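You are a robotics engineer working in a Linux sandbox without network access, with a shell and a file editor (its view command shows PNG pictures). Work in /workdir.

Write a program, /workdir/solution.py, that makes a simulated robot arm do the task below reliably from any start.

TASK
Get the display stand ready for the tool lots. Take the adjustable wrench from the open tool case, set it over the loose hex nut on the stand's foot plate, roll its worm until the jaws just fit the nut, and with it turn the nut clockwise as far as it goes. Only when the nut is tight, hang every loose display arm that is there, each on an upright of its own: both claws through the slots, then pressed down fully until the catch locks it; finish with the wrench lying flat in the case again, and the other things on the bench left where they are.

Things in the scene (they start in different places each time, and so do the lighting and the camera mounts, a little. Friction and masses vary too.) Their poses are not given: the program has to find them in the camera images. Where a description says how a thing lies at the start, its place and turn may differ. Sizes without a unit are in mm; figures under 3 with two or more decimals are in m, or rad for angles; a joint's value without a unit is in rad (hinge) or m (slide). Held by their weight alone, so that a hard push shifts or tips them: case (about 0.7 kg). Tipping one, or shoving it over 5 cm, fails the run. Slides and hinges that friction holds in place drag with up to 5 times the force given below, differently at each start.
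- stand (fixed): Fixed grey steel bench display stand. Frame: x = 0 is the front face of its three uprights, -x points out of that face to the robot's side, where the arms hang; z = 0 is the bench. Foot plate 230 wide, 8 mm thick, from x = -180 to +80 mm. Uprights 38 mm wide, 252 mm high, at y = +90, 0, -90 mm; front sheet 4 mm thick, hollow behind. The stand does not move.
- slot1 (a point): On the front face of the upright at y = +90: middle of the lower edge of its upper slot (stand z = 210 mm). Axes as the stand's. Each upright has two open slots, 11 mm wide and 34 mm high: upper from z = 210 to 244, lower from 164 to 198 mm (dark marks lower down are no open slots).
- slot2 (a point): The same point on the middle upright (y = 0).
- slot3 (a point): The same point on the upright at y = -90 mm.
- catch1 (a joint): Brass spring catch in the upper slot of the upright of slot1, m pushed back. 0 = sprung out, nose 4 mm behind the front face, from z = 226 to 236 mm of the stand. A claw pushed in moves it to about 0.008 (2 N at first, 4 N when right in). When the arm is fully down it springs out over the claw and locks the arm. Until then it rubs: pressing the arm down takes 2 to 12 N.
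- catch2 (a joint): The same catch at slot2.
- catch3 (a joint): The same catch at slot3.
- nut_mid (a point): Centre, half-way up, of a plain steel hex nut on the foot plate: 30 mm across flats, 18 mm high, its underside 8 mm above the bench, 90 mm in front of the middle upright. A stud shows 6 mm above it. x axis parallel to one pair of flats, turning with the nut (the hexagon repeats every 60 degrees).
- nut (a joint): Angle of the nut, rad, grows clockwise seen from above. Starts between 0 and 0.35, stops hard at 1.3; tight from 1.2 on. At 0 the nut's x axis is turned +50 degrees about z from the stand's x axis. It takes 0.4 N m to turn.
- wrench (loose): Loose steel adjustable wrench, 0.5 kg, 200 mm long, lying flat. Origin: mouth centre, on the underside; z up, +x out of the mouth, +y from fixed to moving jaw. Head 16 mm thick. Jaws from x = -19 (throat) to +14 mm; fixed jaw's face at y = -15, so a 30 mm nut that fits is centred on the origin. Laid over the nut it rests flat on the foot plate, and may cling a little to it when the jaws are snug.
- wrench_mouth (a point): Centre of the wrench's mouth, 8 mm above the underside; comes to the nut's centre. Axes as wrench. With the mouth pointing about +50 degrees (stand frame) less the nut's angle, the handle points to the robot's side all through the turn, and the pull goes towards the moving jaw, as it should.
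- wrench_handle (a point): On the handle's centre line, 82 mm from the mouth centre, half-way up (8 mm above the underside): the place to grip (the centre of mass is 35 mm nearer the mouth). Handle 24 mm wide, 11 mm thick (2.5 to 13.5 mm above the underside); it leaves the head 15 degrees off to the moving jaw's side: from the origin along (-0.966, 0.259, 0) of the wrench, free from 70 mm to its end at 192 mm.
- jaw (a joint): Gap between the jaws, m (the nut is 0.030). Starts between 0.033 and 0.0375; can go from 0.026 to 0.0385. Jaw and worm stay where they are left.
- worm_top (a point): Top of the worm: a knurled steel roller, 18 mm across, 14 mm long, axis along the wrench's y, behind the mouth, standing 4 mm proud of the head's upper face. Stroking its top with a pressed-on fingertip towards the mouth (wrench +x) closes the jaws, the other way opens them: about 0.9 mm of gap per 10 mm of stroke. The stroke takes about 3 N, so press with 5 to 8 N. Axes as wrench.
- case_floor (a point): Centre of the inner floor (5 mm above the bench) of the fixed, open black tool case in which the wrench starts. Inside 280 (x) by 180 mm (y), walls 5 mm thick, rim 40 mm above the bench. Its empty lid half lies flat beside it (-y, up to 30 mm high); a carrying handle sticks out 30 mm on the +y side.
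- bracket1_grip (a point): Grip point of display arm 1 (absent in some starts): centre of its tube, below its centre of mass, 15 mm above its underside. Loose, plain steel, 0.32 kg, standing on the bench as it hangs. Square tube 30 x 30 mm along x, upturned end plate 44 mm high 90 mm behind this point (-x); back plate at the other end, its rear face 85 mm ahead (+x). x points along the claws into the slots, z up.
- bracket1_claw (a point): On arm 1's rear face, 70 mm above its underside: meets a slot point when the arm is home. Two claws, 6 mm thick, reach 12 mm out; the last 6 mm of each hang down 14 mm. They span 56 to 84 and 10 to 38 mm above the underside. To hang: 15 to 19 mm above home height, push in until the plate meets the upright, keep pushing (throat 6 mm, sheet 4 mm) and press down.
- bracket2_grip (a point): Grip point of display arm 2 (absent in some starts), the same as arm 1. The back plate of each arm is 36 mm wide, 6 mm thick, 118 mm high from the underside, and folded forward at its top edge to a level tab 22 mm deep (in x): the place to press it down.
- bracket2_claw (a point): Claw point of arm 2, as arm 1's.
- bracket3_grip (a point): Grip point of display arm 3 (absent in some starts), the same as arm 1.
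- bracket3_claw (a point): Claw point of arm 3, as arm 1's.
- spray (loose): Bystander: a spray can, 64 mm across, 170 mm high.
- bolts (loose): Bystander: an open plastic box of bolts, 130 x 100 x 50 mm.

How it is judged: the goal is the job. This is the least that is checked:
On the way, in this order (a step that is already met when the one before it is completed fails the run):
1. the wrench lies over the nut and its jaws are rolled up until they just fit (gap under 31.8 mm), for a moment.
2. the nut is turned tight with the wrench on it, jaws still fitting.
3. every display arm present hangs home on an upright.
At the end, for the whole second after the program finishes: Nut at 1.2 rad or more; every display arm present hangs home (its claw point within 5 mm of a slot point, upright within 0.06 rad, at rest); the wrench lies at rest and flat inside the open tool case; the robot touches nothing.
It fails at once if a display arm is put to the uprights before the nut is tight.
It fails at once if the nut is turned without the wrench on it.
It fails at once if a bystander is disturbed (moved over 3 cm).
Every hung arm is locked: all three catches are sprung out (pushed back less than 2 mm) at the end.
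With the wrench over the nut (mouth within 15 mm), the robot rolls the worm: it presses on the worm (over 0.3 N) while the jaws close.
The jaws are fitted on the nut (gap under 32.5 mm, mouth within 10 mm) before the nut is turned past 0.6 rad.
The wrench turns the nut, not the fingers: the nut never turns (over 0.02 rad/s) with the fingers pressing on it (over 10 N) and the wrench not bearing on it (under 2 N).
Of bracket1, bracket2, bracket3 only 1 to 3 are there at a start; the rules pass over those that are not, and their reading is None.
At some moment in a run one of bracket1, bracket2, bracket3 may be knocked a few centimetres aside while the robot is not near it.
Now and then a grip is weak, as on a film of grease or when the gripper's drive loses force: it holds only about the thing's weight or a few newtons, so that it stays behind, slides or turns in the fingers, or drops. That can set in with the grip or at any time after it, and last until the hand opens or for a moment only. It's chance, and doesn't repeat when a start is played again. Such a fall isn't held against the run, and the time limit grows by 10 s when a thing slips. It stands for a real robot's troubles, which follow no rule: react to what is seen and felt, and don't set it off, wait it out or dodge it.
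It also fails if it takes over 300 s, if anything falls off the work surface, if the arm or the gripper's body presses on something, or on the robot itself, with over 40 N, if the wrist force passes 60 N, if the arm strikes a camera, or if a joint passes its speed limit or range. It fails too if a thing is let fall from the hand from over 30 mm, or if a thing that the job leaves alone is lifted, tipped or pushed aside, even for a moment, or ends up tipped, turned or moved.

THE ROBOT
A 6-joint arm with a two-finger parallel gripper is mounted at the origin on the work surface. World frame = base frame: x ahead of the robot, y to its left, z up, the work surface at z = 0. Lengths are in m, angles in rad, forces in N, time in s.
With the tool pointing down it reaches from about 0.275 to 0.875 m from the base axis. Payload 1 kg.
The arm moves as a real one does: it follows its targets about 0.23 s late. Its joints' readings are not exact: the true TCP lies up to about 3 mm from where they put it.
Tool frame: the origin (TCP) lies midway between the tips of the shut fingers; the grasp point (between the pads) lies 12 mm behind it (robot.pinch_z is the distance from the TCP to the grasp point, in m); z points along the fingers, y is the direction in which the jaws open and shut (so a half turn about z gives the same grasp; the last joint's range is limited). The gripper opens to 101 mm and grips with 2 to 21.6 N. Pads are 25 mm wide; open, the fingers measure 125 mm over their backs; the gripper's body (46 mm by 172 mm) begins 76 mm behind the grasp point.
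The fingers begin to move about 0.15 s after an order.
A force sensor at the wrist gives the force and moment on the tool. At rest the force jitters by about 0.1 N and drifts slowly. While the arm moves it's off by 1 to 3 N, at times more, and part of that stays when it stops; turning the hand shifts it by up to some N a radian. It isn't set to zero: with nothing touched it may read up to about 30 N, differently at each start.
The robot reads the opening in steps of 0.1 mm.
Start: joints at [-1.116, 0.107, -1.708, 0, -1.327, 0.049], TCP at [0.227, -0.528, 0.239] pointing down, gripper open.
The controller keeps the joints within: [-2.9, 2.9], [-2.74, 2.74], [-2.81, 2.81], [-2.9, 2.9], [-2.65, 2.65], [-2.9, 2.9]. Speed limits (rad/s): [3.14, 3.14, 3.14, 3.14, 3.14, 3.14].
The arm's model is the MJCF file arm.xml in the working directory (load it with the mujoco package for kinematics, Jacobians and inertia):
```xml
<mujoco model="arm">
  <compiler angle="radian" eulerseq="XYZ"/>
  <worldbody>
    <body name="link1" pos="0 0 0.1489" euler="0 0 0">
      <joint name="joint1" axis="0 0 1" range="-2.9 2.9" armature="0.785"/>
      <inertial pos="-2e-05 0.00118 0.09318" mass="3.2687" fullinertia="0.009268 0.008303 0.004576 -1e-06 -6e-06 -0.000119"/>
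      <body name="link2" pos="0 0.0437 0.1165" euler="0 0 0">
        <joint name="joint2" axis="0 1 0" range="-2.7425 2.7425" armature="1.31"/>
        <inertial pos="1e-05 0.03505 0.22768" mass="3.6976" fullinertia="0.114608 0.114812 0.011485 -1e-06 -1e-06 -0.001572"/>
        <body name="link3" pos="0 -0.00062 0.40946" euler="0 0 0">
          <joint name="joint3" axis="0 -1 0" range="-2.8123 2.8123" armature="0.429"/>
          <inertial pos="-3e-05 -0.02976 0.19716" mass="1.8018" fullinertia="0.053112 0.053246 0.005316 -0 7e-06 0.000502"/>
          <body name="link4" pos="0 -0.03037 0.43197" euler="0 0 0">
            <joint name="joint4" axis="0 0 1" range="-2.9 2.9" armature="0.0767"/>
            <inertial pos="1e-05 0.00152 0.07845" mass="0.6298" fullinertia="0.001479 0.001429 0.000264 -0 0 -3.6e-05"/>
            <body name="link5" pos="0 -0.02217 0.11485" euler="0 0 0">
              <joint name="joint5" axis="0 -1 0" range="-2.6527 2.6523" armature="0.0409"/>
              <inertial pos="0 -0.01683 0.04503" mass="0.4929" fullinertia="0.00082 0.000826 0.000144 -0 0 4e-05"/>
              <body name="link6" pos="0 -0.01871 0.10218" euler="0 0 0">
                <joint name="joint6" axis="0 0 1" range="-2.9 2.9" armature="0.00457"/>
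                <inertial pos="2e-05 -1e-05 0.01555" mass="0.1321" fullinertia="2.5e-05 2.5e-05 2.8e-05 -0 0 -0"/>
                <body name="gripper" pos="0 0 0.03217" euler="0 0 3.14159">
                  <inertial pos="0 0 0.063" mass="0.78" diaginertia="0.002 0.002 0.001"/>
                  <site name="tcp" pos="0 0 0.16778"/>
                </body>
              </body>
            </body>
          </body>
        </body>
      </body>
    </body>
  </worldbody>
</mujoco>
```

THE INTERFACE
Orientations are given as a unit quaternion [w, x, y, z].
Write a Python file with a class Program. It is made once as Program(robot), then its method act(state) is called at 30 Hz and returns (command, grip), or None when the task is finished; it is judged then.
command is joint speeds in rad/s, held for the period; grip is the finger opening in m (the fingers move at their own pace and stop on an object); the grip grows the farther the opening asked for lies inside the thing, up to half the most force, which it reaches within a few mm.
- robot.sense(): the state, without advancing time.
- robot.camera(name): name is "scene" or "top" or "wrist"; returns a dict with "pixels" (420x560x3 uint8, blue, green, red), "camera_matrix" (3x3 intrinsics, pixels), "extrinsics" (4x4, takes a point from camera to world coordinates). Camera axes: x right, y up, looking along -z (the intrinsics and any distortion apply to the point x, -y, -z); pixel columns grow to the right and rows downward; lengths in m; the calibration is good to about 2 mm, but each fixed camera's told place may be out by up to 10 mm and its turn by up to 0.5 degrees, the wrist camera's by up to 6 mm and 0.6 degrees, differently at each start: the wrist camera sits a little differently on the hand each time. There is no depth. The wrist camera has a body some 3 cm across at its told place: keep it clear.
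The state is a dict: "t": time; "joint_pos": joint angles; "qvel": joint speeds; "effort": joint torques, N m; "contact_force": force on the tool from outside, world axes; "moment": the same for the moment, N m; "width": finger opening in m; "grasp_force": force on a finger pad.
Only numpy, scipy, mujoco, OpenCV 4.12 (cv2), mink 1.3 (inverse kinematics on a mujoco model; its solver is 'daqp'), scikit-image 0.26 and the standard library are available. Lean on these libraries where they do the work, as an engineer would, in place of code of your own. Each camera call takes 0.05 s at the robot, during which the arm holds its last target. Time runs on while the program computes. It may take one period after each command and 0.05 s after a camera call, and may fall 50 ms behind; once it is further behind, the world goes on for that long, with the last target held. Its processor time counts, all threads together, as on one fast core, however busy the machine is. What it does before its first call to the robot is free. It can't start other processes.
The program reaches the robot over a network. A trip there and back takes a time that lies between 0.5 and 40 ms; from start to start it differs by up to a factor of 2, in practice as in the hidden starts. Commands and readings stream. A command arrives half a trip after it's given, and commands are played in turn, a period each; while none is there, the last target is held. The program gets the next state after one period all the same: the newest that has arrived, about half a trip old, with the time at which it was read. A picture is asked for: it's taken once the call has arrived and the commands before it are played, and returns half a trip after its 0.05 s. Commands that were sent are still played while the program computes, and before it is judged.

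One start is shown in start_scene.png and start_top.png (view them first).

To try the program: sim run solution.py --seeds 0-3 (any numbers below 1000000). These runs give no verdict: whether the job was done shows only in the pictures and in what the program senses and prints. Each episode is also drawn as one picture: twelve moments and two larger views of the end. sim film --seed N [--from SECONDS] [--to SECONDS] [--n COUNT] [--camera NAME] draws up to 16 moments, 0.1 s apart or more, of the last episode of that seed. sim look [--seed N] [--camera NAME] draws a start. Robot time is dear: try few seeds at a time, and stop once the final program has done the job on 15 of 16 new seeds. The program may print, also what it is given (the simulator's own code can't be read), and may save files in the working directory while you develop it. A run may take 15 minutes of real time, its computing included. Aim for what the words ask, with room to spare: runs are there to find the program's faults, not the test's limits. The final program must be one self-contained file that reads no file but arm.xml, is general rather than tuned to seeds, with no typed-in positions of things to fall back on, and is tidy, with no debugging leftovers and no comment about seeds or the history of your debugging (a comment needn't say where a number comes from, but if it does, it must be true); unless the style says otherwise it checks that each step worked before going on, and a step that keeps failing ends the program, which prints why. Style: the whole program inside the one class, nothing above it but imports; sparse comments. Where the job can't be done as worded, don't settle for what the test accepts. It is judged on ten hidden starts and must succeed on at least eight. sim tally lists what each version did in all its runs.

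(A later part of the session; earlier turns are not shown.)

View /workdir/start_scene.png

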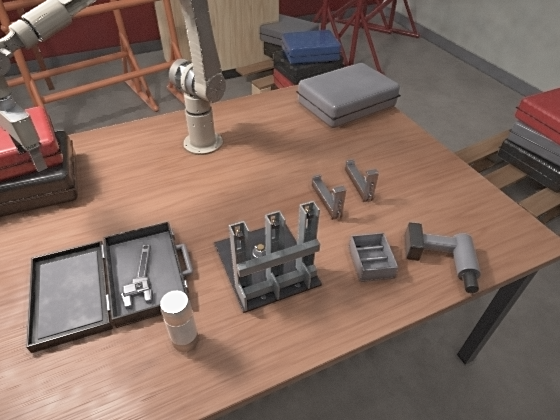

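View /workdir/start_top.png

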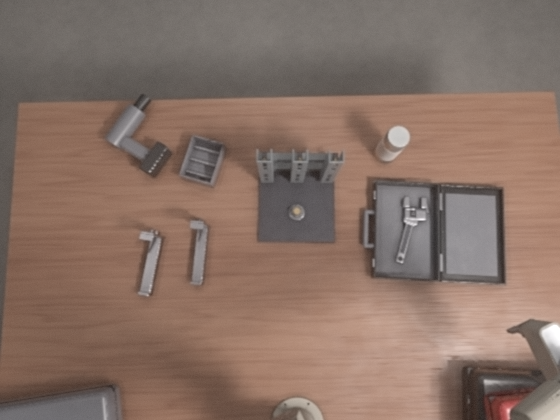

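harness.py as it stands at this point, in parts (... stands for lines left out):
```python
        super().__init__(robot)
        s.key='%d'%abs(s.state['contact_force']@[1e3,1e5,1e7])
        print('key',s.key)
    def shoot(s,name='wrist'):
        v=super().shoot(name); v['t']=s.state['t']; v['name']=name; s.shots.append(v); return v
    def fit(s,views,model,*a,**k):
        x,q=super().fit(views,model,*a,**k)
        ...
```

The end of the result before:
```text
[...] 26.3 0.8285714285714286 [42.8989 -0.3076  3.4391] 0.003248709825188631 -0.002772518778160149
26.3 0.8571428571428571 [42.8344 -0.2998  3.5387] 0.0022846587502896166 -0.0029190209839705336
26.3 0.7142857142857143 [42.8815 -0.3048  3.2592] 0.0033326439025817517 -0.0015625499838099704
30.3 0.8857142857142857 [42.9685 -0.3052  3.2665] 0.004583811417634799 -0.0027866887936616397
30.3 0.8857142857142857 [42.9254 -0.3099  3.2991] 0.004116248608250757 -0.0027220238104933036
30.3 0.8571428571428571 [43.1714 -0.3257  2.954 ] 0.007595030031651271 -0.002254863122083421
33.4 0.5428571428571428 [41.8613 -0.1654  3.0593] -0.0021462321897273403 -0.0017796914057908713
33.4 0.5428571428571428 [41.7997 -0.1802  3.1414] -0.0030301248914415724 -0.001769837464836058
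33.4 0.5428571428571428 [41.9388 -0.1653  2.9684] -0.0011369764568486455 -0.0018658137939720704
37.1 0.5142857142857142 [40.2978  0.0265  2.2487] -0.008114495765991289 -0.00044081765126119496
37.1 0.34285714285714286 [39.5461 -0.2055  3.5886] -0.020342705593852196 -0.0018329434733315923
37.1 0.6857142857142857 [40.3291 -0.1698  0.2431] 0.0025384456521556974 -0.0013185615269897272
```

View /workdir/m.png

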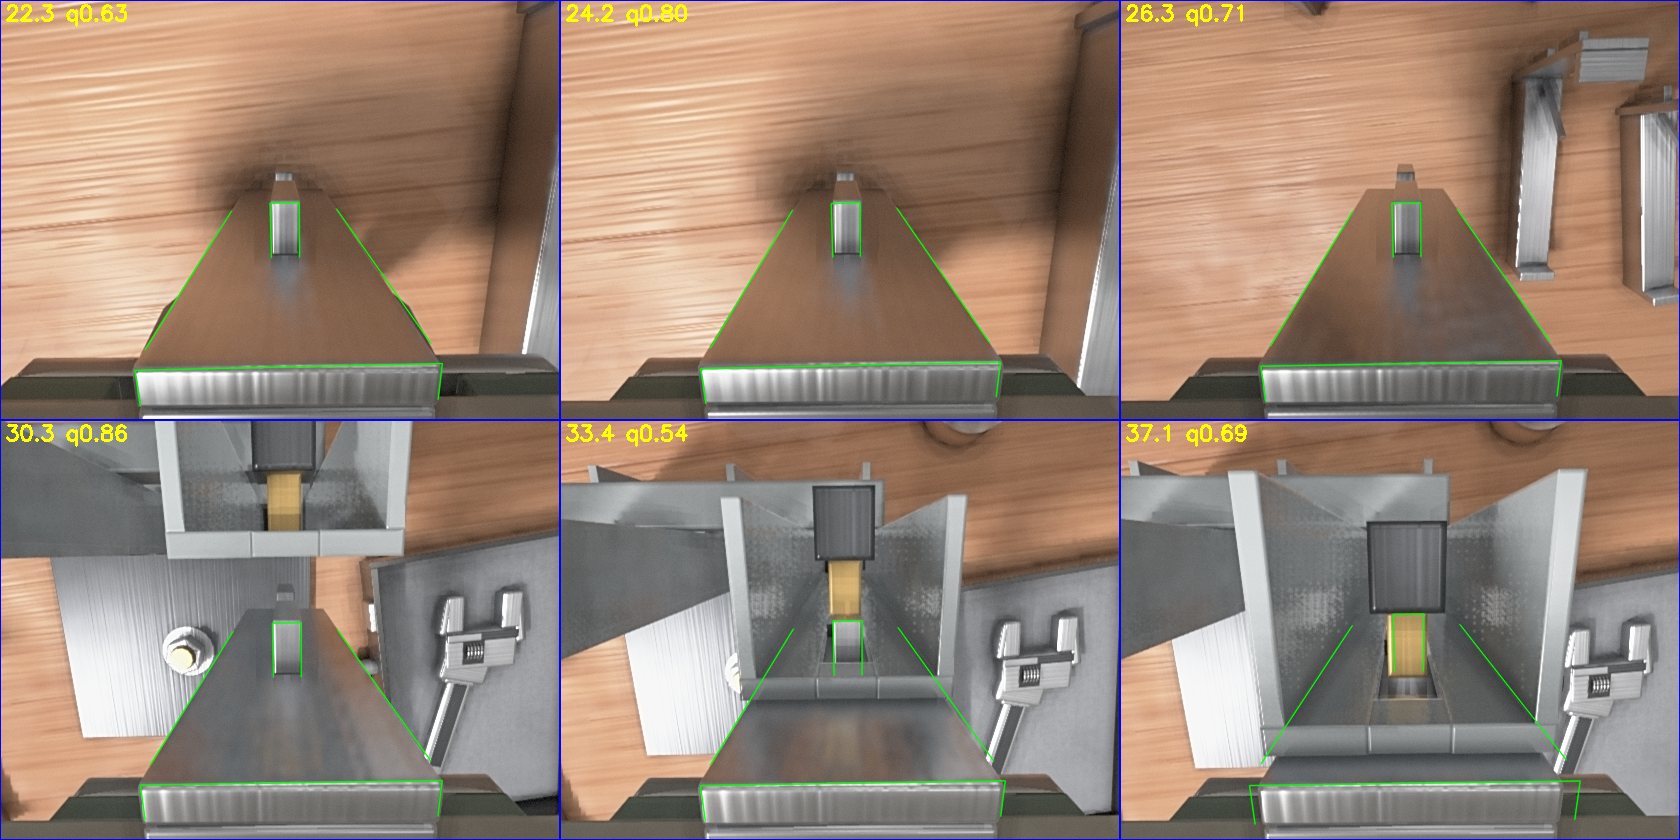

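```bash
cd /workdir; python - <<'E'
s=open('solution.py').read()
def sub(a,b,new):
    global s
    i=s.index(a); j=s.index(b,i) if b else len(s); s=s[:i]+new+s[j:]
s=s.replace('''    HANDLE = np.radians(-15)
''','''    HANDLE = np.radians(-15)
    NUT_ZERO = np.radians(50)
    NUT_STOP = 1.3
    BRACED = 0.0427  # grip place on an arm's tube at which its tab rests against the gripper's body
''')
s=s.replace('''        self.gap = 0.035
''','''        self.gap = 0.035
        self.hold = None
''')
s=s.replace('''        except (self.Failed, self.Retry) as why:''','''        except (self.Failed, self.Retry) as why:''')
s=s.replace('''        yield speed
''','''        yield speed
        if self.hold is not None and abs(self.state["width"] - self.hold) > 0.006:
            raise self.Retry("the grip has slipped")
''')
sub("    def move(","    def fingers",'''    def move(self, T, speed=0.25, settle=0.0, limit=15.0):
        A = self.target
        d = self.between(A, T)
        length = max(np.linalg.norm(d[:3]), 0.22 * np.linalg.norm(d[3:]))
        n = int(max(length / speed, 0.25 + 1.2 * np.sqrt(length)) / self.DT)
        limit += np.linalg.norm(self.force())
        for u in np.minimum(np.arange(1, n + 1 + round(settle / self.DT)) / n, 1):
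            P = self.se3(d * u ** 3 * (10 - 15 * u + 6 * u * u))
            P[:3, :3] = P[:3, :3] @ A[:3, :3]
            yield from self.step(self.shifted(P, A[:3, 3]))
            if np.linalg.norm(self.force()) > limit:
                raise self.Retry("the hand ran into something")

    def nudge(self, d, speed=0.25, settle=0.0, limit=15.0):
        yield from self.move(self.shifted(self.target, d), speed, settle, limit)

    def rise(self, z, speed=0.25, settle=0.0, limit=15.0):
        if z > self.target[2, 3] + 1e-4:
            yield from self.nudge(self.UP * (z - self.target[2, 3]), speed, settle, limit)

''')
sub("    def fingers","    def tare",'''    def fingers(self, opening):
        self.grip, self.hold = opening, None
        widths = []
        while len(widths) < 12 or (np.ptp(widths[-6:]) > 3e-4 and len(widths) < 75):
            widths.append(self.state["width"])
            yield from self.wait(self.DT)

    def close_on(self, thing, width):
        yield from self.fingers(0)
        self.held = np.linalg.inv(self.tool()) @ thing
        if abs(self.state["width"] - width) > 0.005:
            raise self.Retry("the fingers did not close on the right place")
        self.hold = self.state["width"]

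''')
s=s.replace("yield from self.move(self.shifted(self.target, (self.tool() - self.target)[:3, 3]), settle=0.2)","yield from self.nudge((self.tool() - self.target)[:3, 3], settle=0.2)")
sub("    def arm_edges","    # ---- vision",'''    def arm_edges(self):
        """Outline from above. The arm's origin is on its underside, below the grip point."""
        return np.vstack([self.flat([(50, 15), (-82, 15)], 30, 1), self.flat([(-82, -15), (50, -15)], 30, 1),
                          self.flat([(63, -18), (85, -18), (85, -5)], 118, 1, 5),
                          self.flat([(85, 5), (85, 18), (63, 18)], 118, 1, 5),
                          self.flat([(-90, 15), (-90, -15)], 44, 1, 4)])

    def held_arm_edges(self, claws):
        rows = [self.flat([(80, -17.7), (85, -17.7), (85, 17.7), (80, 17.7)], 117.7, 0, 4 if claws else 2)]
        if claws:
            rows.append(self.flat(self.box(85, 97, -3, 3), 84, 0, 3))
            rows += [self.path([(85, y, 40), (85, y, 114)], 0, 10) for y in (-18, 18)]
        return np.vstack(rows)

''')
s=s.replace('''def shoot(self, name="wrist"):''','''def shoot(self, name="wrist", fingers=True):''').replace("""            for side in (-1, 1):
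                corners""","""            for side in (-1, 1) if fingers else ():
                corners""")
sub("    def locate_wrench","    def wrench_pattern",'''    def locate_wrench(self, view, guess, tilt=0.002, reaches=(10, 6, 4, 3, 2.5, 2.5)):
        """Returns (quality, pose, jaw gap)."""
        edges, moving = self.wrench_edges()
        slide = np.outer(moving, [0, 1, 0, 0, 1, 0, 0])
        M = np.linalg.inv(view["pose"]) @ guess
        x, quality = self.fit([view], lambda x: [(M @ self.se3(x), edges + slide * (self.gap - 0.03 + x[6]))],
                              [0.005, 0.005, 0.1 * tilt, tilt, tilt, 0.06, 0.003], reaches)
        return quality, guess @ self.se3(x), self.gap + x[6]

    def locate_arm(self, view, guess):
        """Returns (quality, pose) for an arm that stands on the bench."""
        guess = self.at(*guess[:2, 3], self.stand[2, 3], self.yaw(guess))
        outline = dict(view, image=np.dstack([self.unwooden(view["image"])] * 3))
        pose, quality = self.locate(outline, guess, self.arm_edges(), [0.015, 0.005, 0.001, 0.002, 0.002, 0.05],
                                    (30, 20, 10, 6, 4))
        return quality, self.at(*pose[:2, 3], guess[2, 3], self.yaw(pose))

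    @staticmethod
    def best(results):
        return max(results, key=lambda result: result[0])

''')
s=s.replace("yaw=np.radians(50) - angle","yaw=self.NUT_ZERO - angle")
sub("    # ---- the job",None,'''    # ---- the job

    def job(self):
        self.survey()
        yield from self.calibrate()
        for _ in range(2):
            yield from self.attempt("tightening the nut", self.tighten_nut, self.let_go_of_wrench)
            yield from self.attempt("stowing the wrench", self.stow_wrench, self.let_go_of_wrench)
            yield from self.see_nut()
            if self.nut > 1.22:
                break
        else:
            raise self.Failed(f"the nut stays at {self.nut:.2f} rad")
        self.say(f"nut tight at {self.nut:.2f} rad, wrench in its case")
        for y in (-0.09, 0, 0.09)[3 - len(self.arms):]:
            yield from self.attempt("hanging an arm", lambda: self.hang_arm(y), self.let_go_of_arm)
            self.say(f"arm locked at y = {y * 1000:.0f} mm")
        yield from self.rise(0.32, settle=0.3)
        self.say("done")

    def attempt(self, name, action, recover, tries=5):
        for _ in range(tries):
            try:
                return (yield from action())
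            except self.Retry as why:
                self.say(f"{name}: {why}")
            self.hold = None
            try:
                yield from self.nudge((self.tool() - self.target)[:3, 3], 2.0, 0.2, np.inf)
                yield from recover()
            except self.Retry as why:
                self.say(f"{name}, while backing out: {why}")
                yield from self.relax()
        raise self.Failed(f"{name} failed {tries} times")

    def holding(self):
        return self.grip == 0 and self.state["width"] > 0.008 and self.state["grasp_force"] > 0.2

    def set_down(self):
        yield from self.wait(0.3)
        yield from self.tare()
        yield from self.probe(-self.UP, self.target[2, 3] + 0.005, 7, 0.025)
        yield from self.relax()
        yield from self.fingers(min(self.state["width"] + 0.018, 0.1))

    def plate_pattern(self):
        return [(self.box(-115, 70, -135, 135), 0), (self.box(-90, 70, -115, 115), 1), (self.circle(0, 0, 8), 0)]

    def survey(self):
        self.told_mount = self.mount = np.linalg.inv(self.tool()) @ self.robot.camera("wrist")["extrinsics"]
        top = self.shoot("top")
        bench = (0.55, 0), (0.25, 0.6)
        stand_score, nut = self.scan(top, self.unwooden, self.plate_pattern(), 0.008, *bench,
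                                     np.arange(-0.5, 0.5, 0.04), 0.004)[0]
        self.stand = nut @ self.at(0.09)
        _, self.wrench = self.scan(top, self.grey, self.wrench_pattern(), 0.02, *bench,
                                   np.arange(-0.8, 0.8, 0.06), 0.003)[0]
        rim = [(self.box(-145, 145, -95, 95), 0), (self.box(-130, 130, -80, 80), 1)]
        case_score, self.case = self.scan(top, self.grey, rim, 0.03, (self.wrench @ self.at(-0.085, 0.015))[:2, 3],
                                          (0.06, 0.06), self.yaw(self.wrench) + np.arange(-0.6, 0.6, 0.04), 0.003)[0]
        found = self.scan(top, self.unwooden, self.arm_pattern(), 0.03, *bench, np.arange(-0.7, 0.7, 0.06), 0.004, 3)
        self.arms = [pose for score, pose in found if score > 0.74]
        self.say(f"DBG stand {stand_score:.2f} wrench {_:.2f} case {case_score:.2f} arms {[round(s, 2) for s, p in found]}")
        if stand_score < 0.5 or case_score < 0.3 or not self.arms:
            raise self.Failed("the stand, the case with the wrench or the arms are not to be seen")

    def calibrate(self):
        """Find the stand and the camera's true place on the hand together, from several views."""
        yield from self.tare()
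        yield from self.rise(0.28)
        views = []
        for place in ((-0.17, 0, 0.25, 0, 0), (-0.13, 0, 0.2, 0, -0.8), (-0.15, 0, 0.12, 0, 0),
                      (-0.14, 0.04, 0.06, -0.8, 0), (-0.14, -0.04, 0.06, 0.8, 0)):
            yield from self.move(self.stand @ self.hand(*place), settle=0.6, limit=25)
            views.append(self.shoot())
        _, nut = self.scan(views[0], self.unwooden, self.plate_pattern(), 0.008, (self.stand @ self.at(-0.09))[:2, 3],
                           (0.03, 0.03), self.yaw(self.stand) + np.arange(-0.1, 0.1, 0.02), 0.002)[0]
        guess = nut @ self.at(0.09)
        edges = [self.stand_edges((np.linalg.inv(guess) @ v["pose"])[:3, 3]) for v in views]
        x, quality = self.fit(views, lambda x: [(np.linalg.inv(v["pose"] @ self.se3(x[6:])) @ guess @ self.se3(x), e)
                                                for v, e in zip(views, edges)],
                              [0.01, 0.01, 0.003, 0.004, 0.004, 0.05] + [0.004] * 3 + [0.007] * 3,
                              (18, 14, 10, 6, 4, 3, 2.5, 2.5))
        if quality < 0.5:
            raise self.Failed("the stand does not match its model")
        self.stand, self.mount = guess @ self.se3(x), self.mount @ self.se3(x[6:])
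        for view in views:
            view["pose"] = view["tool"] @ self.mount
        self.seat = self.level(self.stand @ self.at(-0.09, 0, 0.008))
        self.nut, self.nut_known = self.nut_angle(views[2:], -0.35), True
        self.say(f"DBG calibrated {quality:.2f} {x * 1000} nut {self.nut:.2f}")
        yield from self.tare()
        self.q = np.array(self.state["joint_pos"])
        self.target = self.fk(self.q)

    # ---- the wrench

    def see_nut(self):
        yield from self.rise(0.1)
        yield from self.move(self.seat @ self.hand(-0.06, 0, 0.09))
        views = []
        for yaw in (0.3, -0.3):
            yield from self.move(self.seat @ self.at(yaw=yaw) @ self.hand(-0.06, 0, 0.05), settle=0.5)
            views.append(self.shoot())
        self.nut, self.nut_known = self.nut_angle(views, self.nut - 0.65), True

    def handle(self, z, along):
        return self.wrench @ self.at(yaw=self.HANDLE) @ self.hand(-along, 0, z)

    def wrench_angle(self):
        return self.NUT_ZERO + self.yaw(self.seat) - self.yaw(self.wrench)

    def on_nut(self):
        x, y, z = (np.linalg.inv(self.wrench) @ self.seat)[:3, 3]
        return -0.005 < x < 0.009 and abs(y) < 0.008 and abs(z) < 0.004

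    def in_case(self):
        corners = np.array([(0.014, -0.03), (0.014, 0.036), (-0.188, 0.038), (-0.182, 0.061)])
        M = np.linalg.inv(self.case) @ self.wrench
        inside = (np.abs(corners @ M[:2, :2].T + M[:2, 3]) < (0.145, 0.095)).all()
        return inside and self.wrench[2, 2] > 0.998 and self.wrench[2, 3] < self.seat[2, 3] + 0.002

    def laid_flat(self, wrench):
        """The same place and turn, lying on whatever surface is there."""
        middle = wrench @ [-0.045, 0.012, 0, 1]
        on_plate = (np.abs((np.linalg.inv(self.seat) @ middle)[:2]) < (0.092, 0.117)).all()
        in_case = (np.abs((np.linalg.inv(self.case) @ middle)[:2]) < (0.14, 0.09)).all()
        z = self.seat[2, 3] - (0 if on_plate else 0.003 if in_case else 0.008)
        return self.at(*wrench[:2, 3], z, self.yaw(wrench))

    def see_wrench(self, search=True):
        self.wrench = self.laid_flat(self.wrench)
        above = self.handle(0.06 if search else 0.075, 0.1)
        if np.linalg.norm((above - self.target)[:2, 3]) > 0.1:
            yield from self.rise(0.1)
            yield from self.move(self.shifted(above, 0.035 * self.UP))
        else:
            yield from self.rise(0.06)
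        yield from self.move(above, settle=0.6)
        view = self.shoot()
        _, guess = self.scan(view, self.grey, self.wrench_pattern(), self.wrench[2, 3] + 0.015, self.wrench[:2, 3],
                             (0.03, 0.03), self.yaw(self.wrench) + np.arange(-0.21, 0.22, 0.03), 0.0015)[0]
        result = self.best([self.locate_wrench(view, self.laid_flat(g)) for g in (guess, self.wrench)])
        self.say(f"DBG wrench {_:.2f} {result[0]:.2f} {result[1][:3, 3]} gap {result[2] * 1000:.2f}")
        if result[0] < 0.8:
            result = self.best([result] + list(self.propped_wrenches(view)))
            self.say(f"DBG propped {result[0]:.2f} {result[1][:3, 3]} {result[1][2, :3]}")
        if result[0] > 0.7:
            _, self.wrench, self.gap = result
        elif search:
            yield from self.search_wrench()
        else:
            raise self.Retry("the wrench is not to be found")

    def propped_wrenches(self, view):
        """Fits for a wrench that lies askew on a rim, the plate's edge or the nut."""
        middle = self.at(-0.05, 0.012, 0.015)
        for z in (0.008, 0.022, 0.038):
            _, guess = self.scan(view, self.grey, self.wrench_pattern(), z + 0.015, self.wrench[:2, 3], (0.04, 0.04),
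                                 self.yaw(self.wrench) + np.arange(-0.4, 0.4, 0.04), 0.002)[0]
            for roll, pitch in ((0, 0), (0, 0.25), (0, -0.25), (0.35, 0), (-0.35, 0)):
                start = self.shifted(guess, z * self.UP) @ middle @ self.se3([0, 0, 0, roll, pitch, 0])
                yield self.locate_wrench(view, start @ np.linalg.inv(middle), 0.15, (14, 10, 8, 6, 4, 3, 2.5, 2.5))

    def search_wrench(self):
        yield from self.rise(0.2)
        self.grip = 0.1
        middle = (self.wrench @ self.at(-0.08, 0.02))[:2, 3]
        local = np.linalg.inv(self.stand) @ [*middle, 0, 1]
        yield from self.move(self.stand @ self.hand(min(local[0] - 0.05, -0.15), local[1], 0.2), settle=0.6)
        _, self.wrench = self.scan(self.shoot(), self.grey, self.wrench_pattern(), 0.025, middle, (0.18, 0.18),
                                   np.arange(-2.0, 2.0, 0.07), 0.003)[0]
        yield from self.see_wrench(False)

    def see_held_wrench(self):
        view = self.shoot()
        quality, wrench, _ = self.locate_wrench(view, view["tool"] @ self.held, 0.012)
        self.say(f"DBG held {quality:.2f} {(np.linalg.inv(view['tool']) @ wrench)[:3, 3]} pitch {wrench[2, 0]:.3f} roll {wrench[2, 1]:.3f}")
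        if quality < 0.7:
            raise self.Retry("the wrench has moved in the fingers")
        self.wrench, self.held = wrench, np.linalg.inv(view["tool"]) @ wrench

    def grasp_wrench(self, grasp, width):
        self.grip = width + 0.02
        yield from self.move(grasp @ self.at(z=-0.035), settle=0.3)
        yield from self.tare()
        yield from self.move(grasp, 0.045, 0.5, 12)
        yield from self.close_on(self.wrench, width)

    def lift_wrench(self):
        """By the head, across its centre of mass: held by the handle it swings down in the fingers."""
        yield from self.grasp_wrench(self.wrench @ self.hand(-0.042, 0.002, 0.002), 0.066)
        yield from self.nudge(0.024 * self.UP, 0.025, 0.1, 12)
        yield from self.move(self.at(*self.wrench[:2, 3], max(0.06, self.wrench[2, 3] + 0.03), self.yaw(self.wrench))
                             @ np.linalg.inv(self.held), 0.1, 0.4)
        self.see_held_wrench()

    def lower_wrench(self, place, hover):
        """Carry the wrench above the place, and lower it until it rests there."""
        def above(z):
            return self.shifted(place, z * self.UP) @ np.linalg.inv(self.held)

        yield from self.move(above(0.055), 0.18, 0.2)
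        self.see_held_wrench()
        yield from self.move(above(hover + 0.002), 0.1, 0.5)
        self.see_held_wrench()
        yield from self.move(above(hover), settle=0.3)
        yield from self.tare()
        yield from self.probe(-self.UP, hover + 0.012, 6, 0.018)
        yield from self.relax()
        self.wrench = self.tool() @ self.held
        if self.wrench[2, 3] > place[2, 3] + 0.005:
            yield from self.nudge(0.012 * self.UP)
            raise self.Retry("the wrench does not come down flat")
        yield from self.fingers(0.086)
        yield from self.rise(0.045, settle=0.1)

    def let_go_of_wrench(self):
        self.nut_known = False
        if self.grip == 0 and hasattr(self, "held") and self.carrying:
            self.wrench = self.tool() @ self.held
        if self.holding():
            height = self.wrench[2, 3] - self.seat[2, 3]
            if height > 0.026 and np.linalg.norm((self.wrench - self.seat)[:2, 3]) < 0.04:
                yield from self.nudge(-0.042 * self.level(self.wrench)[:3, 0], 0.1, limit=np.inf)
                self.wrench = self.tool() @ self.held
            yield from self.set_down()
        self.carrying = False
        yield from self.rise(0.1, 0.1, limit=np.inf)

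    def roll_worm(self, goal):
        """Stroke the worm with the shut fingertips until the jaw gap has reached the goal."""
        sign, press, expected = np.sign(self.gap - goal), 7, 0
        self.grip = 0
        yield from self.move(self.wrench @ self.hand(-0.047, 0.01, 0.036), settle=0.5)
        for _ in range(12):
            yield from self.move(self.wrench @ self.hand(-0.047, 0.01, 0.024), settle=0.5)
            quality, wrench, gap = self.locate_wrench(self.shoot(), self.wrench, reaches=(8, 6, 4, 3, 2.5))
            self.say(f"DBG gap {gap * 1000:.2f} {quality:.2f} {(np.linalg.inv(self.seat) @ wrench)[:3, 3]} {self.yaw(wrench):.3f}")
            if quality < 0.6:
                raise self.Retry("the wrench has moved under the fingertips")
            stalled = sign * (self.gap - gap) < 0.25 * expected
            self.wrench, self.gap = wrench, gap
            if sign * (gap - goal) < (0.0008 if stalled else 0.0003):
                yield from self.rise(self.wrench[2, 3] + 0.04)
                return
            press = min(press + 4 * stalled, 20)
            expected = min(abs(gap - goal), 0.00144)
            if sign < 0:
                yield from self.move(self.wrench @ self.hand(-0.032, 0.01, 0.024), settle=0.4)
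            yield from self.stroke(sign * self.wrench[:3, 0], expected / 0.09, press)
        raise self.Retry("the jaws do not move")

    def stroke(self, ahead, length, press):
        yield from self.tare()
        if not (yield from self.probe(-self.UP, 0.012, 3, 0.01)):
            raise self.Retry("the fingertips missed the worm")
        start = self.tool()
        for i in range(8 + int((length + 0.002 * press) / 0.014 / self.DT)):
            if (self.tool() - start)[:3, 3] @ ahead > length - 0.002:
                break
            dz = np.clip((self.force()[2] - press) * 4e-4, -0.004, 0.004)
            yield from self.step(self.shifted(self.target, (self.UP * dz + ahead * 0.014 * (i >= 8)) * self.DT))
        lead = (self.target - self.tool())[:3, 3] @ ahead
        yield from self.step(self.shifted(self.target, -ahead * (lead - 0.002)))
        yield from self.rise(start[2, 3] + 0.006, settle=0.1)

    def tighten_nut(self):
        yield from self.see_wrench()
        if not self.on_nut():
            if not self.nut_known:
                yield from self.see_nut()
                yield from self.see_wrench()
            if self.gap < 0.0325:
                yield from self.roll_worm(0.0335)
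            yield from self.lift_wrench()
            yield from self.lower_wrench(self.seat @ self.at(yaw=self.NUT_ZERO - self.nut)
                                         @ self.at(-0.002, (0.03 - self.gap) / 2), 0.022)
            self.wrench = self.laid_flat(self.wrench)
        if self.gap > 0.0309:
            yield from self.roll_worm(0.0305)
            yield from self.see_wrench()
        if not self.on_nut() or self.gap > 0.0314:
            raise self.Retry("the jaws do not fit on the nut")
        yield from self.turn_nut()

    def turn_nut(self):
        left = self.NUT_STOP - self.wrench_angle()
        yield from self.grasp_wrench(self.handle(0.004, 0.102), 0.024)
        yield from self.tare()
        start = self.target

        def bearing(T):
            return np.arctan2(*(self.seat - T)[1::-1, 3])

        def swung(angle):
            return self.seat @ self.at(yaw=-angle) @ np.linalg.inv(self.seat) @ start

        # The arm gives way under the load, so the hand's own turn follows the handle's measured swing.
        ordered = flex = drag = lift = 0
        while True:
            turned = bearing(start) - bearing(self.tool())
            self.nut = min(self.NUT_STOP - left + turned, self.NUT_STOP)
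            pull = -self.force() @ self.at(yaw=bearing(self.tool()))[:3, 1]
            if turned < left - 0.05:
                drag += 0.15 * (pull - drag)
            elif pull > drag + 4.5 or turned > left + 0.2:
                break
            if pull > 32 or ordered > turned + 0.5:
                break
            rate = 0.28 if 0.05 < ordered and turned < left - 0.15 else 0.12
            ordered += rate * self.DT
            flex += 0.08 * (ordered - turned - 0.28 * rate - flex)
            lift = np.clip(lift + self.force()[2] * 8e-4 * self.DT, -0.003, 0.01)
            T = swung(ordered - flex)
            T[:3, 3] = swung(ordered)[:3, 3] + lift * self.UP
            yield from self.step(T)
        self.say(f"DBG left {left:.2f} ordered {ordered:.2f} turned {turned:.2f} drag {drag:.1f} pull {pull:.1f}")
        yield from self.wait(0.3)
        turned = bearing(start) - bearing(self.tool())
        yield from self.move(swung(turned), settle=0.5)
        self.see_held_wrench()
        twist = self.wrench_angle() - self.NUT_STOP
        self.say(f"DBG twist {twist:.3f}")
        if twist < 0.04:
            raise self.Retry("the nut has not come to its stop")
        yield from self.move(swung(turned - min(twist, 0.2)), settle=0.5)
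        self.wrench = self.tool() @ self.held
        yield from self.fingers(0.044)

    def stow_wrench(self):
        yield from self.see_wrench()
        if self.in_case():
            return
        if self.on_nut() and self.gap < 0.0313:
            yield from self.roll_worm(0.0318)
        yield from self.lift_wrench()
        place = self.laid_flat(self.case @ self.at(0.085, -0.005, 0, 0.15))
        yield from self.lower_wrench(place, 0.01)
        yield from self.see_wrench()
        if not self.in_case():
            raise self.Retry("the wrench does not lie flat in the case")

    # ---- the display arms

    def see_arms(self):
        """Look at all loose arms afresh: any of them may have been moved."""
        places = np.array([arm[:2, 3] for arm in self.arms])
        middle = (places.min(0) + places.max(0)) / 2
        yield from self.rise(0.29)
        self.grip = 0.1
        yield from self.move(self.hand(middle[0] - 0.13, middle[1], 0.29, 0, -0.2), settle=0.6)
        view = self.shoot()
        found = self.scan(view, self.unwooden, self.arm_pattern(), 0.03, middle, np.ptp(places, axis=0) / 2 + 0.1,
                          np.arange(-1.0, 1.0, 0.06), 0.004, len(self.arms))
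        fits = [self.locate_arm(view, pose) for _, pose in found]
        self.say(f"DBG arms {[(round(a[0], 2), round(float(b[0]), 2), b[1][:2, 3]) for a, b in zip(found, fits)]}")
        if min(quality for quality, _ in fits) < 0.6:
            raise self.Retry("an arm is missing")
        self.arms = [pose for _, pose in fits]

    def clearance(self, arm, others, grip):
        """Room round the gripper's body and fingers, and round the arm itself, when gripped at the given place."""
        def room(points, x0, x1, half):
            p = (points @ np.linalg.inv(arm).T)[:, :2]
            return np.max([x0 - p[:, 0], p[:, 0] - x1, np.abs(p[:, 1]) - half], 0).min()

        def corners(pose, xs, ys):
            return np.array([(x, y, 0, 1) for x in xs for y in ys]) @ pose.T

        tall = np.vstack([corners(self.stand, (0, 0.04), (-0.11, 0, 0.11))]
                         + [corners(other, (0.063, 0.085), (-0.018, 0.018)) for other in others])
        low = np.vstack([corners(self.stand, np.arange(-0.18, 0.08, 0.02), (-0.115, 0.115))]
                        + [corners(other, np.linspace(-0.09, 0.097, 12), (-0.016, 0.016)) for other in others])
        return min(room(tall, grip - 0.031, grip + 0.025, 0.087), room(low, grip - 0.02, grip + 0.015, 0.036))

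    def grasp_arm(self, arm, grip):
        self.grip = 0.048
        yield from self.move(arm @ self.hand(-0.01, 0, 0.16))
        yield from self.move(arm @ self.hand(-0.01, 0, 0.11), settle=0.6)
        quality, arm = self.locate_arm(self.shoot(), arm)
        self.say(f"DBG arm {quality:.2f} {arm[:3, 3]}")
        if quality < 0.55:
            raise self.Retry("the arm is not where it was")
        self.arms[0] = self.picked = arm
        yield from self.move(arm @ self.hand(grip - 0.007, 0, 0.05), settle=0.3)
        yield from self.tare()
        yield from self.move(arm @ self.hand(grip - 0.007, 0, 0.0035), 0.06, 0.3, 10)
        yield from self.move(arm @ self.hand(grip + 0.002, 0, 0.0035), 0.015, 0.5, 10)
        yield from self.close_on(self.tool() @ np.linalg.inv(self.hand(grip, 0, 0.0035)), 0.03)

    def see_held_arm(self, claws=True):
        """Update the arm's pose in the hand; it may have slid up or down."""
        view = self.shoot(fingers=False)
        edges = self.held_arm_edges(claws) - [self.BRACED, 0, 0.015] * 2 @ np.eye(6, 7)
        pivot = self.at(self.BRACED, 0, 0.015)
        sigma = [0.002, 0.0005, 0.003, 0.003, 0.015 if claws else 0.003, 0.005]
        results = []
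        for dz in (0, -0.004, 0.003, -0.009):
            pose, quality = self.locate(view, view["tool"] @ self.held @ pivot @ self.at(z=dz), edges, sigma,
                                        (24, 16, 10, 6, 4))
            results.append((quality, pose @ np.linalg.inv(pivot)))
            if quality > 0.75:
                break
        quality, arm = self.best(results)
        H = np.linalg.inv(arm) @ view["tool"]
        self.say(f"DBG held arm {quality:.2f} {H[:3, 3] * 1000} pitch {H[2, 0]:.3f}")
        if quality > 0.55:
            self.held = np.linalg.inv(view["tool"]) @ arm
        return quality > 0.55

    def check_carried_arm(self):
        seen = self.see_held_arm()
        x, _, z = np.linalg.inv(self.held)[:3, 3]
        if not seen or z > 0.01 or abs(x - self.BRACED) > 0.004 or abs(self.held[2, 0]) > 0.05:
            raise self.Retry("the arm has moved in the fingers")

    def make_room(self):
        """Draw the first arm out from among the others, towards the robot."""
        arm, others = self.arms[0], self.arms[1:]
        yield from self.grasp_arm(arm, 0.0)
        spots = [self.picked @ self.at(x, y) for x in (-0.05, -0.08, -0.11) for y in (0, 0.02, -0.02)]
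        spot = max(spots, key=lambda s: min(0.012, *(self.clearance(s, others, g) for g in (self.BRACED, 0, -0.07))))
        yield from self.nudge(0.012 * self.UP, 0.05)
        yield from self.move(self.shifted(spot, 0.012 * self.UP) @ np.linalg.inv(self.held), 0.08)
        self.arms[0] = spot
        yield from self.set_down()
        yield from self.rise(0.11)

    def hang_arm(self, y):
        yield from self.see_arms()

        def room(arm, grip):
            return self.clearance(arm, [other for other in self.arms if other is not arm], grip)

        self.arms = sorted(self.arms, key=lambda arm: -room(arm, self.BRACED))
        self.say(f"DBG room {[round(room(arm, self.BRACED) * 1000) for arm in self.arms]}")
        if room(self.arms[0], self.BRACED) < 0.004:
            self.arms = sorted(self.arms, key=lambda arm: -room(arm, 0))
            yield from self.make_room()
        yield from self.grasp_arm(self.arms[0], self.BRACED)
        yield from self.nudge(0.015 * self.UP, 0.03, 0.4)
        self.check_carried_arm()
        yield from self.rise(0.16, 0.12)
        beside = (np.linalg.inv(self.stand) @ self.picked)[1, 3]
        yield from self.move(self.before_slot(0.04, np.clip(beside, -0.16, 0.16)), 0.15)
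        yield from self.move(self.before_slot(0.026, y), 0.15, 0.4)
        self.check_carried_arm()
        yield from self.insert_arm(y)
        yield from self.seat_arm()
        yield from self.lock_arm(y)
        self.arms.pop(0)

    def before_slot(self, distance, y, dz=0.0):
        return self.stand @ self.at(-0.085 - distance, y, 0.157 + dz) @ np.linalg.inv(self.held)

    def held_in_stand(self):
        return (np.linalg.inv(self.stand) @ self.tool() @ self.held @ [0.085, 0, 0.07, 1])[:3]

    def insert_arm(self, y):
        for dy, dz in ((0, 0), (0, 0.0025), (0, -0.0025), (0.0025, 0), (-0.0025, 0)):
            yield from self.move(self.before_slot(0.016, y + dy, dz), settle=0.4)
            yield from self.tare()
            yield from self.probe(self.stand[:3, 0], 0.03, 8, 0.014)
            yield from self.wait(0.2)
            self.say(f"DBG in {self.held_in_stand()} {self.force()}")
            if self.held_in_stand()[0] > -0.004:
                return
            yield from self.nudge(-0.012 * self.stand[:3, 0], settle=0.4)
            self.check_carried_arm()
        raise self.Retry("the claws do not enter the slots")

    def seat_arm(self):
        """Press the arm down with the gripper's body pushing on its tab, until the claws have hooked in."""
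        ahead = self.stand[:3, 0]
        for _ in range(3):
            entry = self.target
            for _ in range(110):
                dx = np.clip((9 + self.force() @ ahead) * 12e-4, -0.006, 0.006)
                yield from self.step(self.shifted(self.target, (ahead * dx - self.UP * 0.011) * self.DT))
                if self.force()[2] > 18 or self.held_in_stand()[2] < 0.2105:
                    break
            yield from self.wait(0.2)
            seen = self.see_held_arm(False)
            self.say(f"DBG down {self.held_in_stand()} {self.force()}")
            if seen and self.held_in_stand()[2] < 0.218:
                break
            yield from self.fingers(0.048)
            yield from self.move(entry, 0.03, 0.4)
            if self.see_held_arm(False) and self.held_in_stand()[2] < 0.218:
                break
            yield from self.close_on(self.tool() @ self.held, 0.03)
        else:
            raise self.Retry("the arm does not slide down")
        yield from self.relax()
        yield from self.fingers(0.048)
        yield from self.nudge(-0.012 * ahead)

    def lock_arm(self, y):
        """Press on the tab; its height and the sprung catch show that the arm is home."""
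        yield from self.rise(0.28)
        self.grip = 0
        over = self.stand @ self.hand(-0.014, y, 0.272)
        yield from self.move(self.shifted(over, 0.008 * self.UP), settle=0.2)
        for press in (18, 26, 34):
            yield from self.move(over, settle=0.4)
            yield from self.tare()
            touched = yield from self.probe(-self.UP, 0.035, press, 0.02)
            yield from self.wait(0.2)
            height = (np.linalg.inv(self.stand) @ self.tool())[2, 3]
            yield from self.move(over, settle=0.6)
            if not touched or height < 0.255:
                raise self.Retry("the arm has come off the upright")
            sprung = self.catch_sprung(y)
            self.say(f"DBG pressed {height:.4f} {sprung}")
            if height < (0.2605 if sprung else 0.2585):
                return
        raise self.Failed("the arm cannot be pressed home")

    def catch_sprung(self, y):
        """Seen from above, the brass nose covers the place where a claw would hold it back."""
        view = self.shoot()
        points = np.array([(x, y + dy, 0.236) for x in (0.0065, 0.008, 0.0095) for dy in (-0.0015, 0, 0.0015)])
        u, v = np.round(self.project(view, np.linalg.inv(view["pose"]) @ self.stand, points)).astype(int).T
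        blue, _, red = np.median(view["image"][v, u], 0)
        self.say(f"DBG brass {blue} {_} {red}")
        return red > 1.35 * blue + 5

    def let_go_of_arm(self):
        if not self.carrying:
            yield from self.rise(0.29, 0.15, limit=np.inf)
            return
        if self.holding():
            home = self.picked @ np.linalg.inv(self.held)
            if np.linalg.norm((home - self.target)[:2, 3]) > 0.02:
                x, y, _ = self.held_in_stand()
                if abs(y) < 0.16:
                    yield from self.move(self.before_slot(0.04, y), 0.1)
                    yield from self.move(self.before_slot(0.04, np.copysign(0.16, (self.picked - self.stand)[1, 3])), 0.2)
                yield from self.move(self.shifted(home, 0.157 * self.UP), 0.2)
            if self.target[2, 3] > 0.04:
                yield from self.move(self.shifted(home, 0.03 * self.UP), 0.15)
            yield from self.set_down()
        self.arms[0] = self.level(self.tool() @ self.held)
        self.carrying = False
        yield from self.nudge(-0.01 * self.target[:3, 0], limit=np.inf)
        yield from self.rise(0.29, 0.15, limit=np.inf)
''')
s=s.replace("        self.hold = None\n        self.steps","        self.hold = None\n        self.carrying = False\n        self.steps")
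s=s.replace("self.grip, self.hold = opening, None","self.grip, self.hold, self.carrying = opening, None, False")
s=s.replace("""        self.held = np.linalg.inv(self.tool()) @ thing
""","""        self.held, self.carrying = np.linalg.inv(self.tool()) @ thing, True
""")
s=s.replace("""if self.grip == 0 and hasattr(self, "held") and self.carrying:""","if self.carrying:")
s=s.replace("return self.grip == 0 and self.state[\"width\"] > 0.008 and self.state[\"grasp_force\"] > 0.2","return self.carrying and self.state[\"width\"] > 0.008")
s=s.replace("self.held_arm_edges(claws) - [self.BRACED, 0, 0.015] * 2 @ np.eye(6, 7)","self.held_arm_edges(claws) - ([self.BRACED, 0, 0.015] * 2 + [0])")
open('solution.py','w').write(s)
h=open('harness.py').read()
h=h.replace("def shoot(s,name='wrist'):","def shoot(s,name='wrist',**k):").replace("super().shoot(name)","super().shoot(name,**k)")
open('harness.py','w').write(h)
E
time ./go.sh 1-3
```

```text
seed 1: ran (141.36 s, 2.93 s of it while the program computed)
  peaks (forces smoothed over 0.04 s; joint_speed as a share of its limit): {'wrist_N': 21.79, 'joint_speed': 0.69}
  printed:
    key 63007450
      0.0 s  DBG stand 0.94 wrench 0.57 case 0.70 arms [0.94, 0.93, 0.93]
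     10.5 s  DBG calibrated 0.93 [  0.1722  -6.8907  -1.1234  -0.9066  -1.2186 -10.9398   3.3063   0.0175  -0.2716   7.0569  -4.1847  -9.6709] nut 0.27
     13.8 s  DBG wrench 0.54 1.00 [ 0.5558 -0.3605  0.0038] gap 35.94
     18.0 s  tightening the nut: the grip has slipped
     20.4 s  DBG wrench 0.46 1.00 [ 0.5541 -0.3588  0.0038] gap 35.92
     27.7 s  DBG wrench 0.47 1.00 [ 0.5541 -0.3588  0.0038] gap 35.90
     32.8 s  DBG held 0.97 [0.0414 0.0014 0.0019] pitch 0.003 roll -0.000
     34.7 s  DBG held 0.91 [0.0414 0.0014 0.0017] pitch 0.001 roll -0.001
     35.7 s  DBG held 0.91 [0.0415 0.0014 0.0016] pitch 0.000 roll -0.000
     41.9 s  DBG gap 35.92 0.93 [ 0.0004 -0.0039  0.    ] 0.710
     46.1 s  DBG gap 34.49 0.97 [ 0.0004 -0.0038  0.    ] 0.710
     50.4 s  DBG gap 33.22 1.00 [ 0.0002 -0.0034  0.0001] 0.720
     54.8 s  DBG gap 31.61 0.90 [-0.0002 -0.0018  0.0001] 0.746
     58.8 s  DBG gap 30.67 0.93 [-0.0005 -0.0009  0.0001] 0.763
     60.8 s  DBG wrench 0.50 0.95 [ 0.5708 -0.0243  0.0068] gap 30.67
     71.0 s  DBG left 1.09 ordered 1.41 turned 1.22 drag 11.4 pull 16.1
     72.2 s  DBG held 0.88 [ 0.1016 -0.0013  0.0032] pitch -0.007 roll -0.001
     72.2 s  DBG twist 0.134
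     75.3 s  DBG wrench 0.27 0.88 [ 0.5705 -0.0238  0.0068] gap 30.65
     77.7 s  DBG gap 31.04 0.93 [-0.0007 -0.0001  0.    ] -0.341
     82.1 s  DBG gap 31.39 0.86 [-0.0008 -0.0001  0.    ] -0.343
     86.3 s  DBG gap 31.48 0.86 [-0.0008 -0.0001  0.    ] -0.343
     91.4 s  DBG held 0.97 [0.0421 0.0015 0.0015] pitch -0.000 roll -0.001
     93.4 s  DBG held 0.97 [0.042  0.0012 0.0011] pitch 0.002 roll -0.001
     94.4 s  DBG held 0.94 [0.0421 0.0013 0.001 ] pitch 0.003 roll -0.001
     99.8 s  DBG wrench 0.59 0.98 [ 0.5517 -0.3176  0.0038] gap 31.11
    104.0 s  nut tight at 1.30 rad, wrench in its case
    107.0 s  DBG arms [(0.93, 0.98, array([0.4579, 0.401 ])), (0.93, 1.0, array([0.504, 0.304])), (0.91, 0.97, array([0.5048, 0.2246]))]
    107.0 s  DBG room [35, -3, -15]
    108.9 s  DBG arm 0.91 [ 0.458   0.4022 -0.0011]
    113.7 s  DBG held arm 0.76 [42.5089 -0.3969  2.8002] pitch -0.003
    118.9 s  DBG held arm 0.78 [42.2773 -0.26    3.1555] pitch -0.005
    121.7 s  DBG in [-0.0005 -0.09    0.2268] [-11.2687   0.308    5.6011]
    124.0 s  DBG held arm 0.77 [42.2672 -0.2888  3.1161] pitch -0.005
    124.0 s  DBG down [-0.0004 -0.09    0.2102] [-10.8998  -0.0451   8.7872]
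    131.2 s  hanging an arm: the arm has come off the upright
    134.7 s  DBG arms [(0.91, 1.0, array([0.5039, 0.3038])), (0.9, 0.97, array([0.505 , 0.2244])), (0.31, 0.07, array([0.3865, 0.3497]))]
    134.7 s  hanging an arm: an arm is missing
    136.4 s  DBG arms [(0.91, 1.0, array([0.5039, 0.3038])), (0.9, 1.0, array([0.5051, 0.2245])), (0.31, 0.09, array([0.3887, 0.3494]))]
    136.4 s  hanging an arm: an arm is missing
    138.1 s  DBG arms [(0.91, 1.0, array([0.5039, 0.3039])), (0.9, 1.0, array([0.5052, 0.2244])), (0.31, 0.07, array([0.3876, 0.3487]))]
    138.1 s  hanging an arm: an arm is missing
    139.5 s  DBG arms [(0.91, 1.0, array([0.5039, 0.3039])), (0.9, 0.97, array([0.5051, 0.2244])), (0.31, 0.07, array([0.3879, 0.3493]))]
    139.5 s  hanging an arm: an arm is missing
    140.0 s  stopped: hanging an arm failed 5 times
seed 2: ran (123.25 s, 3.88 s of it while the program computed)
  peaks (forces smoothed over 0.04 s; joint_speed as a share of its limit): {'wrist_N': 22.11, 'joint_speed': 0.69}
  printed:
    key 205556575
      0.0 s  DBG stand 0.94 wrench 0.53 case 0.61 arms [0.92, 0.61, 0.6]
     11.1 s  DBG calibrated 0.92 [ 3.0199  0.9951 -1.3546  2.4999  1.0625 -3.2202 -0.4761  2.0955  2.1465  3.6085  4.4912 -7.5008] nut 0.14
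     14.3 s  DBG wrench 0.66 0.93 [ 0.5412 -0.3705  0.0038] gap 33.81
     19.4 s  DBG held 0.83 [0.0413 0.0012 0.0023] pitch -0.000 roll 0.002
     21.5 s  DBG held 0.89 [0.0414 0.0016 0.002 ] pitch -0.001 roll 0.001
     22.6 s  DBG held 0.89 [0.0416 0.0017 0.0017] pitch -0.001 roll 0.000
     28.7 s  DBG gap 34.26 0.79 [ 0.0001 -0.003   0.    ] 0.625
     32.8 s  DBG gap 32.69 0.86 [ 0.0001 -0.0029  0.    ] 0.626
     37.1 s  DBG gap 31.36 0.83 [ 0.     -0.0025  0.    ] 0.630
     40.8 s  DBG gap 30.39 0.86 [-0.0004 -0.0016  0.    ] 0.649
     42.8 s  DBG wrench 0.54 0.90 [ 0.5651 -0.0064  0.0068] gap 30.15
     53.6 s  DBG left 1.19 ordered 1.55 turned 1.31 drag 9.7 pull 14.3
     54.8 s  DBG held 0.96 [ 0.1017 -0.0017  0.0028] pitch -0.004 roll -0.005
     54.8 s  DBG twist 0.116
     57.9 s  DBG wrench 0.61 0.98 [ 0.5632 -0.0048  0.0068] gap 30.15
     60.1 s  DBG gap 30.18 0.83 [-0.002   0.0006  0.0001] -0.559
     65.0 s  DBG gap 30.19 0.90 [-0.002   0.0006  0.0001] -0.556
     70.2 s  DBG gap 31.57 0.86 [-0.0021  0.0006  0.0001] -0.556
     75.2 s  DBG held 0.91 [0.0419 0.0014 0.0018] pitch -0.001 roll 0.001
     77.6 s  DBG held 0.83 [0.042  0.0013 0.0017] pitch -0.002 roll 0.002
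     78.7 s  DBG held 0.86 [0.042  0.0012 0.0018] pitch -0.000 roll 0.002
     84.0 s  DBG wrench 0.64 0.93 [ 0.5379 -0.3576  0.0038] gap 31.41
     88.5 s  nut tight at 1.29 rad, wrench in its case
     91.4 s  DBG arms [(0.89, 1.0, array([0.4971, 0.2575]))]
     91.4 s  DBG room [85]
     93.6 s  DBG arm 1.00 [ 0.4972  0.2592 -0.0014]
     98.3 s  DBG held arm 0.73 [42.9201  0.0356  2.5451] pitch 0.003
    101.2 s  DBG held arm 0.78 [43.1487 -0.0578  2.7699] pitch 0.004
    103.9 s  DBG in [-0.0019  0.09    0.2267] [-10.675    0.3003   4.8624]
    106.1 s  DBG held arm 0.95 [43.1393 -0.1198  2.1846] pitch 0.004
    106.1 s  DBG down [-0.0017  0.0906  0.2106] [-10.6246   1.2404   7.3005]
    113.2 s  hanging an arm: the arm has come off the upright
    116.0 s  DBG arms [(0.3, 0.07, array([0.4655, 0.1688]))]
    116.0 s  hanging an arm: an arm is missing
    117.7 s  DBG arms [(0.3, 0.07, array([0.4666, 0.1677]))]
    117.7 s  hanging an arm: an arm is missing
    119.4 s  DBG arms [(0.31, 0.07, array([0.4659, 0.1682]))]
    119.4 s  hanging an arm: an arm is missing
    121.1 s  DBG arms [(0.3, 0.07, array([0.466 , 0.1675]))]
    121.1 s  hanging an arm: an arm is missing
    121.9 s  stopped: hanging an arm failed 5 times
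seed 3: ran (214.89 s, 2.49 s of it while the program computed)
  peaks (forces smoothed over 0.04 s; joint_speed as a share of its limit): {'wrist_N': 24.44, 'joint_speed': 0.69}
  printed:
    key 5314799
      0.0 s  DBG stand 0.94 wrench 0.51 case 0.68 arms [0.93, 0.92, 0.91]
     11.1 s  DBG calibrated 0.92 [  0.58    -3.9841  -1.3262   2.2144   1.2149 -21.1965  -0.6769  -1.5941  -2.813    5.0574  -3.5613 -10.2909] nut 0.16
     14.4 s  DBG wrench 0.60 0.97 [ 0.6    -0.3779  0.0038] gap 33.75
     19.4 s  DBG held 0.97 [0.0417 0.0016 0.0022] pitch 0.002 roll 0.001
     21.7 s  DBG held 0.91 [0.0419 0.0019 0.0017] pitch -0.002 roll -0.002
     22.7 s  DBG held 0.89 [0.042  0.0019 0.0015] pitch -0.002 roll -0.001
     28.9 s  DBG gap 34.21 0.90 [ 0.0001 -0.0032  0.    ] 0.745
     33.0 s  DBG gap 32.78 0.93 [ 0.0001 -0.0033  0.    ] 0.742
     37.3 s  DBG gap 31.42 0.90 [-0.0001 -0.0026  0.    ] 0.757
     41.1 s  DBG gap 30.36 0.86 [-0.0005 -0.0017  0.    ] 0.776
     43.1 s  DBG wrench 0.51 0.93 [0.5786 0.0245 0.0068] gap 30.48
     53.5 s  DBG left 1.17 ordered 1.50 turned 1.28 drag 9.1 pull 13.7
     54.7 s  DBG held 1.00 [ 0.1015 -0.0018  0.0042] pitch -0.005 roll -0.002
     54.7 s  DBG twist 0.106
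     57.8 s  DBG wrench 0.60 1.00 [0.5766 0.0266 0.0068] gap 30.09
     59.9 s  DBG gap 30.30 1.00 [-0.0022  0.0009 -0.    ] -0.414
     64.9 s  DBG gap 31.33 1.00 [-0.0022  0.001  -0.    ] -0.413
     69.1 s  DBG gap 31.49 1.00 [-0.0022  0.001  -0.    ] -0.414
     73.3 s  DBG gap 31.47 1.00 [-0.0022  0.0009 -0.    ] -0.414
     77.3 s  stowing the wrench: the grip has slipped
     79.7 s  DBG wrench 0.53 1.00 [0.574  0.0263 0.0068] gap 31.39
     84.8 s  DBG held 1.00 [0.0419 0.0015 0.0022] pitch -0.004 roll 0.001
     87.2 s  DBG held 0.91 [0.0419 0.0015 0.0021] pitch -0.004 roll 0.000
     88.3 s  DBG held 0.94 [0.0419 0.0015 0.002 ] pitch -0.001 roll 0.001
     93.6 s  DBG wrench 0.63 0.98 [ 0.603  -0.3566  0.0038] gap 31.28
     98.1 s  nut tight at 1.33 rad, wrench in its case
    101.1 s  DBG arms [(0.93, 0.98, array([0.4218, 0.374 ])), (0.92, 0.98, array([0.4141, 0.2135])), (0.85, 0.95, array([0.4452, 0.4588]))]
    101.1 s  DBG room [36, 10, -2]
    103.1 s  DBG arm 1.00 [ 0.415   0.2144 -0.0013]
    107.8 s  DBG held arm 0.65 [41.9845  0.4952  3.0569] pitch -0.000
    111.9 s  DBG held arm 0.86 [42.1123  0.0881  3.4273] pitch -0.001
    114.8 s  DBG in [-0.0004 -0.0901  0.2268] [-10.7246  -0.1391   5.188 ]
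    117.0 s  DBG held arm 0.86 [41.8371  0.1219  2.5505] pitch -0.001
    117.0 s  DBG down [ 0.     -0.0903  0.2107] [-10.5862  -0.0898   7.0854]
    124.1 s  hanging an arm: the arm has come off the upright
    127.7 s  DBG arms [(0.91, 1.0, array([0.4218, 0.374 ])), (0.86, 0.97, array([0.4452, 0.4588])), (0.51, 0.67, array([0.5615, 0.1338]))]
    127.7 s  DBG room [10, -2, -15]
    129.6 s  DBG arm 0.93 [ 0.4223  0.3751 -0.0013]
    134.3 s  DBG held arm 0.70 [42.9776  0.0869  2.1449] pitch 0.009
    138.7 s  hanging an arm: the hand ran into something
    149.4 s  DBG arms [(0.91, 0.95, array([0.4236, 0.3748])), (0.88, 1.0, array([0.446, 0.459])), (0.6, 0.63, array([0.5664, 0.132 ]))]
    149.4 s  DBG room [10, -2, -16]
    151.4 s  DBG arm 0.95 [ 0.4235  0.3756 -0.0013]
    156.1 s  DBG held arm 0.76 [42.6622  0.1138  2.2067] pitch 0.004
    160.4 s  hanging an arm: the hand ran into something
    171.2 s  DBG arms [(0.92, 0.93, array([0.4244, 0.3753])), (0.89, 1.0, array([0.446, 0.459])), (0.63, 0.63, array([0.5669, 0.132 ]))]
    171.2 s  DBG room [10, -2, -15]
    173.2 s  DBG arm 0.95 [ 0.4243  0.3761 -0.0013]
    177.9 s  DBG held arm 0.78 [42.8189  0.1143  2.784 ] pitch 0.007
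    182.2 s  hanging an arm: the hand ran into something
    193.0 s  DBG arms [(0.91, 0.93, array([0.4254, 0.3758])), (0.88, 1.0, array([0.446, 0.459])), (0.62, 0.63, array([0.5669, 0.132 ]))]
    193.0 s  DBG room [9, -2, -15]
    194.9 s  DBG arm 0.95 [ 0.4255  0.3766 -0.0013]
    199.7 s  DBG held arm 0.73 [42.6708  0.1099  2.2129] pitch 0.004
    204.0 s  hanging an arm: the hand ran into something
    213.6 s  stopped: hanging an arm failed 5 times
seed 1 drawn, picture: /workdir/pics/film_11_1.png
seed 2 drawn, picture: /workdir/pics/film_11_2.png
seed 3 drawn, picture: /workdir/pics/film_11_3.png
3 run

real	5m30.620s
user	0m0.080s
sys	0m0.034s
```

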